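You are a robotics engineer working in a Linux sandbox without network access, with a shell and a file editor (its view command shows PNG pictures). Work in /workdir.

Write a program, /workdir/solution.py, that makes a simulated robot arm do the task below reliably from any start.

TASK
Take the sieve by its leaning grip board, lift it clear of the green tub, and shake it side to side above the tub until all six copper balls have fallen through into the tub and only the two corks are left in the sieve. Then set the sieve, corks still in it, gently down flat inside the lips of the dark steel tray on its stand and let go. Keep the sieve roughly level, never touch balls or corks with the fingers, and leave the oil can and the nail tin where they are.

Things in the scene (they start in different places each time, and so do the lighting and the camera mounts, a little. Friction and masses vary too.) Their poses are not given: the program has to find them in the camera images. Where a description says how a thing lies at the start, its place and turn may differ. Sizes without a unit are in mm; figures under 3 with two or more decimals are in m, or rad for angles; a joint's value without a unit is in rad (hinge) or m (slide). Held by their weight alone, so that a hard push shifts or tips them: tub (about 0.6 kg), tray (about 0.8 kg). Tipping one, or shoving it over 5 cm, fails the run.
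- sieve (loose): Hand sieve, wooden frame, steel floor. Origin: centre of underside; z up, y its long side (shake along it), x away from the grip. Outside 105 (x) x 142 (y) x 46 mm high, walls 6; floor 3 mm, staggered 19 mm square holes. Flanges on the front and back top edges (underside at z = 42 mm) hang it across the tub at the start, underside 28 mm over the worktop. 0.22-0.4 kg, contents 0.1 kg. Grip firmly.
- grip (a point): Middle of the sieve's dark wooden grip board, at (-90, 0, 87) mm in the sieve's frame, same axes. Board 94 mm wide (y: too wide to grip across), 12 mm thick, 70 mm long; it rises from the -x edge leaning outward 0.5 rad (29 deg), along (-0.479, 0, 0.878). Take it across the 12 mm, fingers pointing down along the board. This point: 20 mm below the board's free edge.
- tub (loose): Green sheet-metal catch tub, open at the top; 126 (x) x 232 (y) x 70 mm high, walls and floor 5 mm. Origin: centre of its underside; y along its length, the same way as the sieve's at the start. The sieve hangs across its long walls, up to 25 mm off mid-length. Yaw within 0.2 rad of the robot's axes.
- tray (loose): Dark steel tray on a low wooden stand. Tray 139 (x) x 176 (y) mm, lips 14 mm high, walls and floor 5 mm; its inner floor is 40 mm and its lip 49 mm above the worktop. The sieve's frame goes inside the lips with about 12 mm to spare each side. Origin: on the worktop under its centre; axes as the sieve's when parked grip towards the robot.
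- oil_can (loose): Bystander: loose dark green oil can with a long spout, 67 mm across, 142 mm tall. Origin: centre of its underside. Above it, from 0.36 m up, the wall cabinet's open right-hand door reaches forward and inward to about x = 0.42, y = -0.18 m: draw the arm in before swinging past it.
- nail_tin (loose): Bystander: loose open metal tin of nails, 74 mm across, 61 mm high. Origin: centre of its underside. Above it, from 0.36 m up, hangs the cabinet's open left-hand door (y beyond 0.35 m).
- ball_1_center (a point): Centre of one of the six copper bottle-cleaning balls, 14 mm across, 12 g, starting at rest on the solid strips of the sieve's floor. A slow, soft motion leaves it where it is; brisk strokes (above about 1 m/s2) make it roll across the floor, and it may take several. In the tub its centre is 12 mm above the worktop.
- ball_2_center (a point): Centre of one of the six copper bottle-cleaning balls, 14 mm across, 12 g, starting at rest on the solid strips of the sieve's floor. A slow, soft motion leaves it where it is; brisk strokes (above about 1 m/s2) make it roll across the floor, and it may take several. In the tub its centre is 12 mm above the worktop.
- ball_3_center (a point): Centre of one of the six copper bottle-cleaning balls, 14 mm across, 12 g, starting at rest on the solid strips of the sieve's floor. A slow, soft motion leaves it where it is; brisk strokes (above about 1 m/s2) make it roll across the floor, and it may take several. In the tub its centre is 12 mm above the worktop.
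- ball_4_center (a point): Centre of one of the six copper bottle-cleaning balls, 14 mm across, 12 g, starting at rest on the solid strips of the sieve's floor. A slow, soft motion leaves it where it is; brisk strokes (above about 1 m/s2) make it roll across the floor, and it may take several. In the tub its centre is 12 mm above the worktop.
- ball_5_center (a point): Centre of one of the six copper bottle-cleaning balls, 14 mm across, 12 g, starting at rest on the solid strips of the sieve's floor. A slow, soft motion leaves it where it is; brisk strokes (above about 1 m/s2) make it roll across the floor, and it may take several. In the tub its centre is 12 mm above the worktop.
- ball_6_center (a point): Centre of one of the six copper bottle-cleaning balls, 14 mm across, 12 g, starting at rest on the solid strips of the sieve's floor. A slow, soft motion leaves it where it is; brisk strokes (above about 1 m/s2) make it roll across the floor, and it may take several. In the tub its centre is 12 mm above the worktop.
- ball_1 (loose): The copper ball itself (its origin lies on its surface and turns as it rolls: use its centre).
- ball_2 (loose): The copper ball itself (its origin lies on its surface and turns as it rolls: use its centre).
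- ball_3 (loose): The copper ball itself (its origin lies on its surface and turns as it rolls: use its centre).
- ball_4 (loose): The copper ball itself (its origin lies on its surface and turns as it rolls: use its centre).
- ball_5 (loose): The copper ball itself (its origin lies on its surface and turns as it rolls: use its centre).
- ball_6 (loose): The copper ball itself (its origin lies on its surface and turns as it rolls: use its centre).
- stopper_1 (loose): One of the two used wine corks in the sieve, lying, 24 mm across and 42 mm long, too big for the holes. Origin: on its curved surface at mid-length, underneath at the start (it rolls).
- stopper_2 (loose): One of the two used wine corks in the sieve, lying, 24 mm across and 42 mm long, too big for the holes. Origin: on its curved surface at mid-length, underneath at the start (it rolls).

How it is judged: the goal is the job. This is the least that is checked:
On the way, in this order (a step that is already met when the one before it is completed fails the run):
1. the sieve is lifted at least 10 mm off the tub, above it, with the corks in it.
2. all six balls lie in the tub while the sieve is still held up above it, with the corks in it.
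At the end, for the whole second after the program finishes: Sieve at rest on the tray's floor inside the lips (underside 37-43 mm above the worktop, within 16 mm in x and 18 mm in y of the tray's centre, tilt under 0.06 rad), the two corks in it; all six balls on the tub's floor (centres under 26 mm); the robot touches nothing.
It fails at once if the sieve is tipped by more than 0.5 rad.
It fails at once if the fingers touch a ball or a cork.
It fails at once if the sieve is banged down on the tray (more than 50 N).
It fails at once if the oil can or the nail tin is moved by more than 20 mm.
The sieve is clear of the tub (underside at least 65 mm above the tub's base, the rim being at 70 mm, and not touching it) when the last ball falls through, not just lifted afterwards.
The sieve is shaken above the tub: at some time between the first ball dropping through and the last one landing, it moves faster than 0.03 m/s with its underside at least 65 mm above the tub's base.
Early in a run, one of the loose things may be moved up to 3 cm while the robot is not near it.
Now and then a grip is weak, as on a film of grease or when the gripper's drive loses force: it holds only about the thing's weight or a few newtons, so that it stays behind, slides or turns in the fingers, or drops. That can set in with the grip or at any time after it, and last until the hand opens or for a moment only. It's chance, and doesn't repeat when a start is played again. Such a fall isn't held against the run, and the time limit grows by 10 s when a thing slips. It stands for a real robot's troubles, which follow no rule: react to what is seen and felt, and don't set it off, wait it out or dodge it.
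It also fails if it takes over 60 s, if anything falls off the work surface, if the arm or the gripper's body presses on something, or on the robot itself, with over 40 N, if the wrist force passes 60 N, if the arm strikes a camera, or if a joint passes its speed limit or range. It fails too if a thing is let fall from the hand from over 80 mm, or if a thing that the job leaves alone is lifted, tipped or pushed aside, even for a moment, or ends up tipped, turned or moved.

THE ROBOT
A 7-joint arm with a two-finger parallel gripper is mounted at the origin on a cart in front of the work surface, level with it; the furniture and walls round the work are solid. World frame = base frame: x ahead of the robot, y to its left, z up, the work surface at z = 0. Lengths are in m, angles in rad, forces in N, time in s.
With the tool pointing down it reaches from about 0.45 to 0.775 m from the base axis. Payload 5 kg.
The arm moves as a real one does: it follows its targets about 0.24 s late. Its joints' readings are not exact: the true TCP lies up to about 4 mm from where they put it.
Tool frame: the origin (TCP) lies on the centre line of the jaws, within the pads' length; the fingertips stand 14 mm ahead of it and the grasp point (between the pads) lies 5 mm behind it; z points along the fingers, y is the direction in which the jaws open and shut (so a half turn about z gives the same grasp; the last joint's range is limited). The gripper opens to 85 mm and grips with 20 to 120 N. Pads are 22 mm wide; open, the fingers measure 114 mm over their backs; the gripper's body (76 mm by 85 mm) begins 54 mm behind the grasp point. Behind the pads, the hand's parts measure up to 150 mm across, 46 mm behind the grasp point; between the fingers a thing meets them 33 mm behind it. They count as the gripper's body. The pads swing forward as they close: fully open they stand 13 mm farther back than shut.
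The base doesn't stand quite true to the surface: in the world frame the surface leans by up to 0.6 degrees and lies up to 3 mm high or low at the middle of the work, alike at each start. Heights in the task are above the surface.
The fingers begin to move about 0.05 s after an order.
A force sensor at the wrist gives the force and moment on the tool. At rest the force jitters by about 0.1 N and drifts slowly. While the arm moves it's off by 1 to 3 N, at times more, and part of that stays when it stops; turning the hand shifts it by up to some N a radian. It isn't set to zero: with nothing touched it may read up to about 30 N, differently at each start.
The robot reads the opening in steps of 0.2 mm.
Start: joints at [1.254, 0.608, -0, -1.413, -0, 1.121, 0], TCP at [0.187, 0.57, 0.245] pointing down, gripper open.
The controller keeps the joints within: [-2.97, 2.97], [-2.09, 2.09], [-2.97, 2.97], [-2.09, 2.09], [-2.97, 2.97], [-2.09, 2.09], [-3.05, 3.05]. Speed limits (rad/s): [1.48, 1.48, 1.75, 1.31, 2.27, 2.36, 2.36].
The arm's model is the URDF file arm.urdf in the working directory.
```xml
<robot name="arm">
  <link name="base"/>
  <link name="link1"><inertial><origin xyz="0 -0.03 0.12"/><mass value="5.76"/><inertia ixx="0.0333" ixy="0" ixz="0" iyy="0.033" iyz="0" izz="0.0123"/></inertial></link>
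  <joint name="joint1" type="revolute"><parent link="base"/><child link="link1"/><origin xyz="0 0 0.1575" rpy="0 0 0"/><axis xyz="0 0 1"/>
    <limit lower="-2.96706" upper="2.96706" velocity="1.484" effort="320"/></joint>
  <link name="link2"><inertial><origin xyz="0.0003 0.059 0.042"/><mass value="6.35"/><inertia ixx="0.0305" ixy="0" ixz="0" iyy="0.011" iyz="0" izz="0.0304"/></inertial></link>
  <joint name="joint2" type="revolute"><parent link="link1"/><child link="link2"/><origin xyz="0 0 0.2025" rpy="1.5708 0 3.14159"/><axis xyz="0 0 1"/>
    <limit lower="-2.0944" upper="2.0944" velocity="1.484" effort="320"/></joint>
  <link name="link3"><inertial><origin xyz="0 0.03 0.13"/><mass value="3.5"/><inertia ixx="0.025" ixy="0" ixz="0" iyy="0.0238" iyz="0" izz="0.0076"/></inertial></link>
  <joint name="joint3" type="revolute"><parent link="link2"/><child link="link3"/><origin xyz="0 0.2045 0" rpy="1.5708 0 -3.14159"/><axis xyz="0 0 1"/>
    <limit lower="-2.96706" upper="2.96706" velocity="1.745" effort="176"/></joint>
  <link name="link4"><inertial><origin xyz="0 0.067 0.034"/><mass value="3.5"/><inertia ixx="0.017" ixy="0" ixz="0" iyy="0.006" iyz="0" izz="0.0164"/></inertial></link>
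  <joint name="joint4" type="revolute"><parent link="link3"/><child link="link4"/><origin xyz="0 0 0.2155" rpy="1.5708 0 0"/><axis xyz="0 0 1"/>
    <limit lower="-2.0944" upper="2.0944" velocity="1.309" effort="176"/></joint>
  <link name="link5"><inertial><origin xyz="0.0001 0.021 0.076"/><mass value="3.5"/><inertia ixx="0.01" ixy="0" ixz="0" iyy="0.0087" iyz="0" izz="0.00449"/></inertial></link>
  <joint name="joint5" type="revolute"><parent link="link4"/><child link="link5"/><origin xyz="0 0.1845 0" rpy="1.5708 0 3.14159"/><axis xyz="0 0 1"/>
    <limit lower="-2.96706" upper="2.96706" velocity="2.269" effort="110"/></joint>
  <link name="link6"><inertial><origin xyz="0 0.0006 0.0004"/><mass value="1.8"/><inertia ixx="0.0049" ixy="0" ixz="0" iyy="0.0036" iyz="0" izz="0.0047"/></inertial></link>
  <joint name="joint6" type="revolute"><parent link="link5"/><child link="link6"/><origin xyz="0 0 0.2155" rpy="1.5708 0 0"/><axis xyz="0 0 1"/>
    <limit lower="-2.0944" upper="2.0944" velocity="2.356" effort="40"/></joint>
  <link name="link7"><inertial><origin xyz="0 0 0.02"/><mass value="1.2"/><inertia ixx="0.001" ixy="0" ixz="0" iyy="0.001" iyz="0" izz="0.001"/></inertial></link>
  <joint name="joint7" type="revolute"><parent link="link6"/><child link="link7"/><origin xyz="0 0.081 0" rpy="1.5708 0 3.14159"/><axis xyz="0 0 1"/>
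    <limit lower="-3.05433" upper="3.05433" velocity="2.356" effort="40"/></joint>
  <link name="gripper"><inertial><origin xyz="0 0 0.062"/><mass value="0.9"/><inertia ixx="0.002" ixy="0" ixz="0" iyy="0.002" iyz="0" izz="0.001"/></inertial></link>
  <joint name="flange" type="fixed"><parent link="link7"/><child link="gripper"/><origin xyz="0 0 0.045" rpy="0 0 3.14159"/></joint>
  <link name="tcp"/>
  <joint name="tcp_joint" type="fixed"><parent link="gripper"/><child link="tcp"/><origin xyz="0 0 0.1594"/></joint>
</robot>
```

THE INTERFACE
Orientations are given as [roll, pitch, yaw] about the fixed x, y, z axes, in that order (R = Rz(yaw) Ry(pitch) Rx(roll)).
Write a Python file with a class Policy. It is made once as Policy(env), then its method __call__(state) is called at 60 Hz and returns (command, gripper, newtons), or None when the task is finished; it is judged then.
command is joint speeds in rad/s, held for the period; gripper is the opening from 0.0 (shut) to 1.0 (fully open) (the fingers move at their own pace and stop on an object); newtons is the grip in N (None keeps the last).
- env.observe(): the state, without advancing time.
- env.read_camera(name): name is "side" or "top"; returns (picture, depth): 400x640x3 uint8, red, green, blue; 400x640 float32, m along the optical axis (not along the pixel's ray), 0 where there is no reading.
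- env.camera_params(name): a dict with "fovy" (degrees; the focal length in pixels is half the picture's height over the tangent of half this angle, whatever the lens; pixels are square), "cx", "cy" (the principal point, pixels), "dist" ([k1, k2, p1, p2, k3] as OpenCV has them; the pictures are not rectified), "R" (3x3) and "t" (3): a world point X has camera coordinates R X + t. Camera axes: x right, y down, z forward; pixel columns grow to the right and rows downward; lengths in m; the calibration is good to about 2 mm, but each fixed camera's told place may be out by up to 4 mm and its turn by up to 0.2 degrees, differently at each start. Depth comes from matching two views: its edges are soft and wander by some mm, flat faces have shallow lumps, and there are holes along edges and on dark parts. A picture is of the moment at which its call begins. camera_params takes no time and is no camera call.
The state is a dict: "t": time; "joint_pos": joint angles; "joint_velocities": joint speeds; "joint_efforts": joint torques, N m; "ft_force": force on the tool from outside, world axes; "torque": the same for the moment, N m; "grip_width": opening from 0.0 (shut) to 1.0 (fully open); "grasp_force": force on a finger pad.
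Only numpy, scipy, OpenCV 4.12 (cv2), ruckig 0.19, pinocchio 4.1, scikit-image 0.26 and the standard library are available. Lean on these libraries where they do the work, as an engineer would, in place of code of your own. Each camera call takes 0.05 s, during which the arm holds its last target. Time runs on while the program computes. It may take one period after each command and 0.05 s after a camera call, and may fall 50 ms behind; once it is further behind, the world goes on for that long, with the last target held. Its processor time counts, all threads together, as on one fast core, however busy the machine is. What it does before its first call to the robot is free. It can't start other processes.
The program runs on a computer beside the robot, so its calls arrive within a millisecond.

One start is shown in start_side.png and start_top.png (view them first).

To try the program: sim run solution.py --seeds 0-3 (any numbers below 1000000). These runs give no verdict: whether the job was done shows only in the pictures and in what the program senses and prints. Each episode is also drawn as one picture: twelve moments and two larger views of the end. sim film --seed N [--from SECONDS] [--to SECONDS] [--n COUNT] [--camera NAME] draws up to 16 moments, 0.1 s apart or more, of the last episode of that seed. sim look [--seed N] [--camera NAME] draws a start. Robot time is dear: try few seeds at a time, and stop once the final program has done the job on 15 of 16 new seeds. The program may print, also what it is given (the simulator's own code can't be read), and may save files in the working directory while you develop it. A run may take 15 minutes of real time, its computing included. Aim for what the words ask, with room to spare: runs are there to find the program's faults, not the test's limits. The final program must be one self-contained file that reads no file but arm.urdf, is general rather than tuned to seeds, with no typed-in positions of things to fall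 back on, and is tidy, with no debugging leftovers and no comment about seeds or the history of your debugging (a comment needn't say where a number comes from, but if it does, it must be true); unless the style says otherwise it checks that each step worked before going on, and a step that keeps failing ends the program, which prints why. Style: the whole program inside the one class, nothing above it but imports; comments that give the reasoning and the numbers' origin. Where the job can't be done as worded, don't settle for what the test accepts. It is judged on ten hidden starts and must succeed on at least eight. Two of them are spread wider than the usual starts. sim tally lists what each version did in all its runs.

View /workdir/start_side.png

View /workdir/start_top.png

```bash
cd /workdir; ls -la; sim --help; sim run --help; sim look --help; sim film --help; nproc; python3 -c "import matplotlib; print(matplotlib.__version__)"
```

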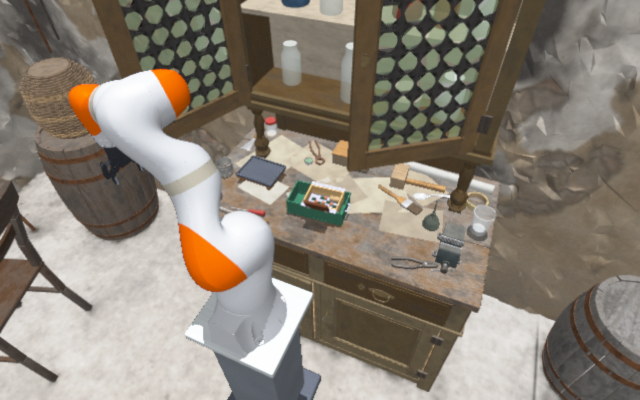

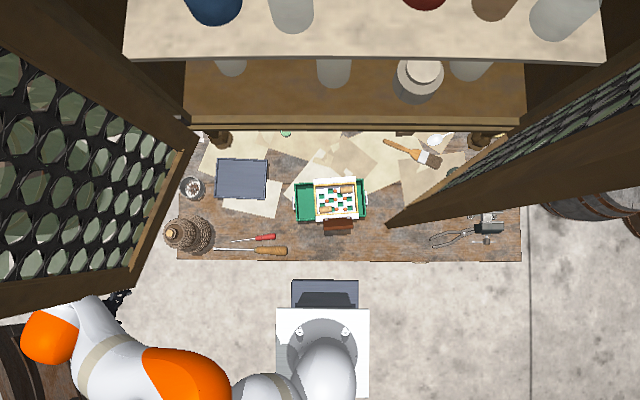

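```text
total 760
drwxr-xr-x  3 agent agent   4096 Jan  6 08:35 .
drwxr-xr-x 23 root  root    4096 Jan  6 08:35 ..
-rw-r--r--  1 agent agent   3293 Jan  1  1970 arm.urdf
drwxr-xr-x  2 agent agent   4096 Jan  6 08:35 pics
-rw-r--r--  1 agent agent 371190 Jan  1  1970 start_side.png
-rw-r--r--  1 agent agent 386837 Jan  1  1970 start_top.png
usage: sim [-h] {run,look,film,tally} ...

positional arguments:
  {run,look,film,tally}

options:
  -h, --help            show this help message and exit
usage: sim run [-h] [--seeds SEEDS] [--film] program

positional arguments:
  program

options:
  -h, --help     show this help message and exit
  --seeds SEEDS
  --film
usage: sim look [-h] [--seed SEED] [--camera CAMERA]

options:
  -h, --help       show this help message and exit
  --seed SEED
  --camera CAMERA
usage: sim film [-h] [--seed SEED] [--from START] [--to STOP] [--n N]
                [--camera CAMERA]

options:
  -h, --help       show this help message and exit
  --seed SEED
  --from START
  --to STOP
  --n N
  --camera CAMERA
4
Traceback (most recent call last):
  File "<string>", line 1, in <module>
    import matplotlib; print(matplotlib.__version__)
    ^^^^^^^^^^^^^^^^^
ModuleNotFoundError: No module named 'matplotlib'
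```

```bash
cd /workdir; mkdir -p data; cat > probe.py <<'E'
import numpy as np, pickle, time, os
class Policy:
    def __init__(s, env):
        s.env=env
    def __call__(s, st):
        d={'st':st}
        for c in ('side','top'):
            d[c]=[s.env.read_camera(c) for _ in range(4)]
            d[c+'_p']=s.env.camera_params(c)
        n=len(os.listdir('data'))
        pickle.dump(d,open(f'data/p{time.time_ns()}.pkl','wb'))
        print(st, d['side_p'], d['top_p'])
        return None
E
sim run probe.py --seeds 0-5; ls data pics
```

```text
seed 0: ran (1.7 s)
  peaks (forces smoothed over 0.04 s; joint_speed as a share of its limit): {'wrist_N': 0.03, 'joint_speed': 0.0}
  printed:
    {'t': 0.0, 'joint_pos': array([ 1.25398570e+00,  6.07792197e-01,  2.72385479e-05, -1.41319421e+00,
            5.60162311e-08,  1.12056077e+00,  2.69343920e-05]), 'joint_velocities': array([-0.00212273, -0.0009804 , -0.00147426, -0.00010843,  0.00097855,
            0.00338271,  0.00052702]), 'joint_efforts': array([-3.98036065e-01, -5.82480885e+01, -6.40114704e-01,  2.39079104e+01,
           -6.61270783e-01, -8.49085188e-03,  2.01119395e-02]), 'ft_force': array([  6.87513922,  13.35556096, -22.37959303]), 'torque': array([ 0.32584176, -0.41174166, -0.14709578]), 'grasp_force': 0.0, 'grip_width': 0.9995316159250585} {'fovy': 53.00088880267705, 'cx': 315.8202332085922, 'cy': 190.97549450535632, 'dist': array([-0.02203547,  0.        ,  0.        ,  0.        ,  0.        ]), 'R': array([[ 0.39017388, -0.92045314, -0.02302936],
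           [-0.65165968, -0.25839159, -0.71314336],
           [ 0.65046445,  0.29325722, -0.70063985]]), 't': array([-0.2206768 ,  0.38505048,  1.31193386])} {'fovy': 52.84162995677374, 'cx': 323.3589092267986, 'cy': 196.92987260889288, 'dist': array([-0.09087492,  0.        ,  0.        ,  0.        ,  0.        ]), 'R': array([[ 0.00408416, -0.99998495, -0.00366441],
           [-0.99547802, -0.00371792, -0.09491937],
           [ 0.09490431,  0.00403551, -0.99547822]]), 't': array([-0.00163813,  0.52654785,  1.35578433])}
seed 1: ran (1.7 s)
  peaks (forces smoothed over 0.04 s; joint_speed as a share of its limit): {'wrist_N': 0.03, 'joint_speed': 0.0}
  printed:
    {'t': 0.0, 'joint_pos': array([ 1.25400303e+00,  6.07808076e-01,  3.07471146e-06, -1.41321145e+00,
            4.95063934e-06,  1.12060660e+00, -7.31339883e-06]), 'joint_velocities': array([-0.00181158, -0.00019019,  0.0025853 ,  0.00173231,  0.00124565,
            0.0017676 ,  0.00113662]), 'joint_efforts': array([-3.95106066e-01, -5.82262865e+01, -6.29633698e-01,  2.39338632e+01,
           -6.41849859e-01, -1.17365020e-04,  1.97705792e-02]), 'ft_force': array([  2.02796907, -12.6313275 ,  -5.76815783]), 'torque': array([-0.1392727 ,  0.03919383, -0.14748047]), 'grasp_force': 0.0, 'grip_width': 0.9995316159250585} {'fovy': 53.00088880267705, 'cx': 315.8202332085922, 'cy': 190.97549450535632, 'dist': array([-0.02203547,  0.        ,  0.        ,  0.        ,  0.        ]), 'R': array([[ 0.39341922, -0.91926157, -0.01339696],
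           [-0.66486466, -0.27441947, -0.6947294 ],
           [ 0.63496165,  0.28222707, -0.71914642]]), 't': array([-0.23184082,  0.37754811,  1.32437846])} {'fovy': 52.84162995677374, 'cx': 323.3589092267986, 'cy': 196.92987260889288, 'dist': array([-0.09087492,  0.        ,  0.        ,  0.        ,  0.        ]), 'R': array([[-1.93232922e-02, -9.99812825e-01,  9.61571536e-04],
           [-9.97346809e-01,  1.92081007e-02, -7.02167456e-02],
           [ 7.01851329e-02, -2.31583900e-03, -9.97531295e-01]]), 't': array([-0.01023519,  0.49507067,  1.3652549 ])}
seed 2: ran (1.7 s)
  peaks (forces smoothed over 0.04 s; joint_speed as a share of its limit): {'wrist_N': 0.03, 'joint_speed': 0.0}
  printed:
    {'t': 0.0, 'joint_pos': array([ 1.25402635e+00,  6.07808669e-01,  1.42186424e-05, -1.41319582e+00,
           -1.39005613e-05,  1.12062050e+00,  4.23391199e-06]), 'joint_velocities': array([ 0.00133146,  0.00065877,  0.00156308, -0.00165966,  0.00098298,
            0.0006819 ,  0.00047889]), 'joint_efforts': array([-3.98429381e-01, -5.82462983e+01, -6.62218478e-01,  2.39076726e+01,
           -6.55297899e-01, -7.01118269e-03, -3.47034628e-03]), 'ft_force': array([ -0.51277094,  -4.89629489, -19.17870474]), 'torque': array([ 0.16207865,  0.26688391, -0.07347973]), 'grasp_force': 0.0, 'grip_width': 0.9995316159250585} {'fovy': 53.00088880267705, 'cx': 315.8202332085922, 'cy': 190.97549450535632, 'dist': array([-0.02203547,  0.        ,  0.        ,  0.        ,  0.        ]), 'R': array([[ 0.41233382, -0.91072305, -0.02375592],
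           [-0.64306201, -0.27248033, -0.71569947],
           [ 0.64533098,  0.31038362, -0.69800425]]), 't': array([-0.21340893,  0.41214406,  1.3128631 ])} {'fovy': 52.84162995677374, 'cx': 323.3589092267986, 'cy': 196.92987260889288, 'dist': array([-0.09087492,  0.        ,  0.        ,  0.        ,  0.        ]), 'R': array([[-0.02906427, -0.99952148, -0.01058657],
           [-0.99544711,  0.02990437, -0.09050294],
           [ 0.09077622,  0.00790797, -0.99583992]]), 't': array([0.00289565, 0.51016263, 1.38288244])}
seed 3: ran (1.7 s)
  peaks (forces smoothed over 0.04 s; joint_speed as a share of its limit): {'wrist_N': 0.03, 'joint_speed': 0.0}
  printed:
    {'t': 0.0, 'joint_pos': array([ 1.25400954e+00,  6.07805552e-01, -3.08731546e-06, -1.41319779e+00,
            2.82707454e-05,  1.12059747e+00,  9.69756180e-06]), 'joint_velocities': array([ 2.20784348e-04,  1.07871280e-03, -1.31968792e-04, -1.16424311e-03,
           -4.78920133e-05, -1.14217695e-03,  2.01407673e-04]), 'joint_efforts': array([-3.76294691e-01, -5.82369881e+01, -6.50835906e-01,  2.38877618e+01,
           -6.55864711e-01,  5.64323223e-03,  2.43207451e-02]), 'ft_force': array([ 6.27321677, -0.07949129,  0.47984311]), 'torque': array([ 0.00063867, -0.08434199, -0.04930051]), 'grasp_force': 0.0, 'grip_width': 0.9995316159250585} {'fovy': 53.00088880267705, 'cx': 315.8202332085922, 'cy': 190.97549450535632, 'dist': array([-0.02203547,  0.        ,  0.        ,  0.        ,  0.        ]), 'R': array([[ 0.43841221, -0.89863319,  0.01590983],
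           [-0.62577617, -0.31790517, -0.71227838],
           [ 0.64513481,  0.30231555, -0.70171674]]), 't': array([-0.23556057,  0.37670417,  1.32626262])} {'fovy': 52.84162995677374, 'cx': 323.3589092267986, 'cy': 196.92987260889288, 'dist': array([-0.09087492,  0.        ,  0.        ,  0.        ,  0.        ]), 'R': array([[-0.0125987 , -0.99986806, -0.01025356],
           [-0.99688353,  0.0133584 , -0.07774814],
           [ 0.07787485,  0.00924208, -0.9969203 ]]), 't': array([-0.0042609 ,  0.50722169,  1.38345834])}
seed 4: ran (1.7 s)
  peaks (forces smoothed over 0.04 s; joint_speed as a share of its limit): {'wrist_N': 0.03, 'joint_speed': 0.0}
  printed:
    {'t': 0.0, 'joint_pos': array([ 1.25400711e+00,  6.07808806e-01,  9.32583459e-06, -1.41318390e+00,
            8.56501330e-06,  1.12059629e+00, -2.79026897e-05]), 'joint_velocities': array([-0.00061015, -0.00104407, -0.00068891,  0.00039339,  0.00076818,
           -0.00027375,  0.00019589]), 'joint_efforts': array([-3.90605363e-01, -5.82639427e+01, -6.58803056e-01,  2.39116708e+01,
           -6.65782701e-01,  2.16906772e-02, -8.75187262e-03]), 'ft_force': array([-15.55108036,  -1.25129484,  -4.73234438]), 'torque': array([ 0.02014689,  0.48563483, -0.16493702]), 'grasp_force': 0.0, 'grip_width': 0.9995316159250585} {'fovy': 53.00088880267705, 'cx': 315.8202332085922, 'cy': 190.97549450535632, 'dist': array([-0.02203547,  0.        ,  0.        ,  0.        ,  0.        ]), 'R': array([[ 0.40847115, -0.91273158,  0.00850768],
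           [-0.63904968, -0.29262175, -0.71132835],
           [ 0.65174138,  0.28512028, -0.70280837]]), 't': array([-0.24149064,  0.39575782,  1.32128964])} {'fovy': 52.84162995677374, 'cx': 323.3589092267986, 'cy': 196.92987260889288, 'dist': array([-0.09087492,  0.        ,  0.        ,  0.        ,  0.        ]), 'R': array([[-3.15178776e-02, -9.99503149e-01,  2.78791458e-04],
           [-9.94798589e-01,  3.13424923e-02, -9.69196296e-02],
           [ 9.68627370e-02, -3.33204237e-03, -9.95292172e-01]]), 't': array([-0.0058578 ,  0.53311107,  1.34879052])}
seed 5: ran (1.7 s)
  peaks (forces smoothed over 0.04 s; joint_speed as a share of its limit): {'wrist_N': 0.03, 'joint_speed': 0.0}
  printed:
    {'t': 0.0, 'joint_pos': array([ 1.25401085e+00,  6.07790433e-01,  4.82047840e-06, -1.41322421e+00,
            1.18565248e-05,  1.12057452e+00, -3.31506071e-05]), 'joint_velocities': array([-0.00103859, -0.00198531,  0.00093498, -0.0001416 ,  0.00089001,
           -0.00253115, -0.00103777]), 'joint_efforts': array([-3.81511813e-01, -5.82692380e+01, -6.38821198e-01,  2.38777265e+01,
           -6.69716919e-01, -1.24256685e-02,  2.90089969e-02]), 'ft_force': array([  3.11506867, -15.73023351,  -3.05445227]), 'torque': array([-0.93543492, -0.30887331,  0.6481633 ]), 'grasp_force': 0.0, 'grip_width': 0.9995316159250585} {'fovy': 53.00088880267705, 'cx': 315.8202332085922, 'cy': 190.97549450535632, 'dist': array([-0.02203547,  0.        ,  0.        ,  0.        ,  0.        ]), 'R': array([[ 0.42622949, -0.90432176, -0.02303433],
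           [-0.6468502 , -0.28687858, -0.70660137],
           [ 0.63238693,  0.3160741 , -0.70723683]]), 't': array([-0.21100505,  0.38895681,  1.30972737])} {'fovy': 52.84162995677374, 'cx': 323.3589092267986, 'cy': 196.92987260889288, 'dist': array([-0.09087492,  0.        ,  0.        ,  0.        ,  0.        ]), 'R': array([[-0.01847576, -0.99982277, -0.00361481],
           [-0.99457855,  0.01874865, -0.10228388],
           [ 0.10233352,  0.00170544, -0.99474868]]), 't': array([-0.00563808,  0.51736984,  1.3780037 ])}
6 run
data:
p1799224729882143551.pkl
p1799224730176885793.pkl
p1799224730236912624.pkl
p1799224730468608795.pkl
p1799224742641065137.pkl
p1799224742899410401.pkl

pics:
```

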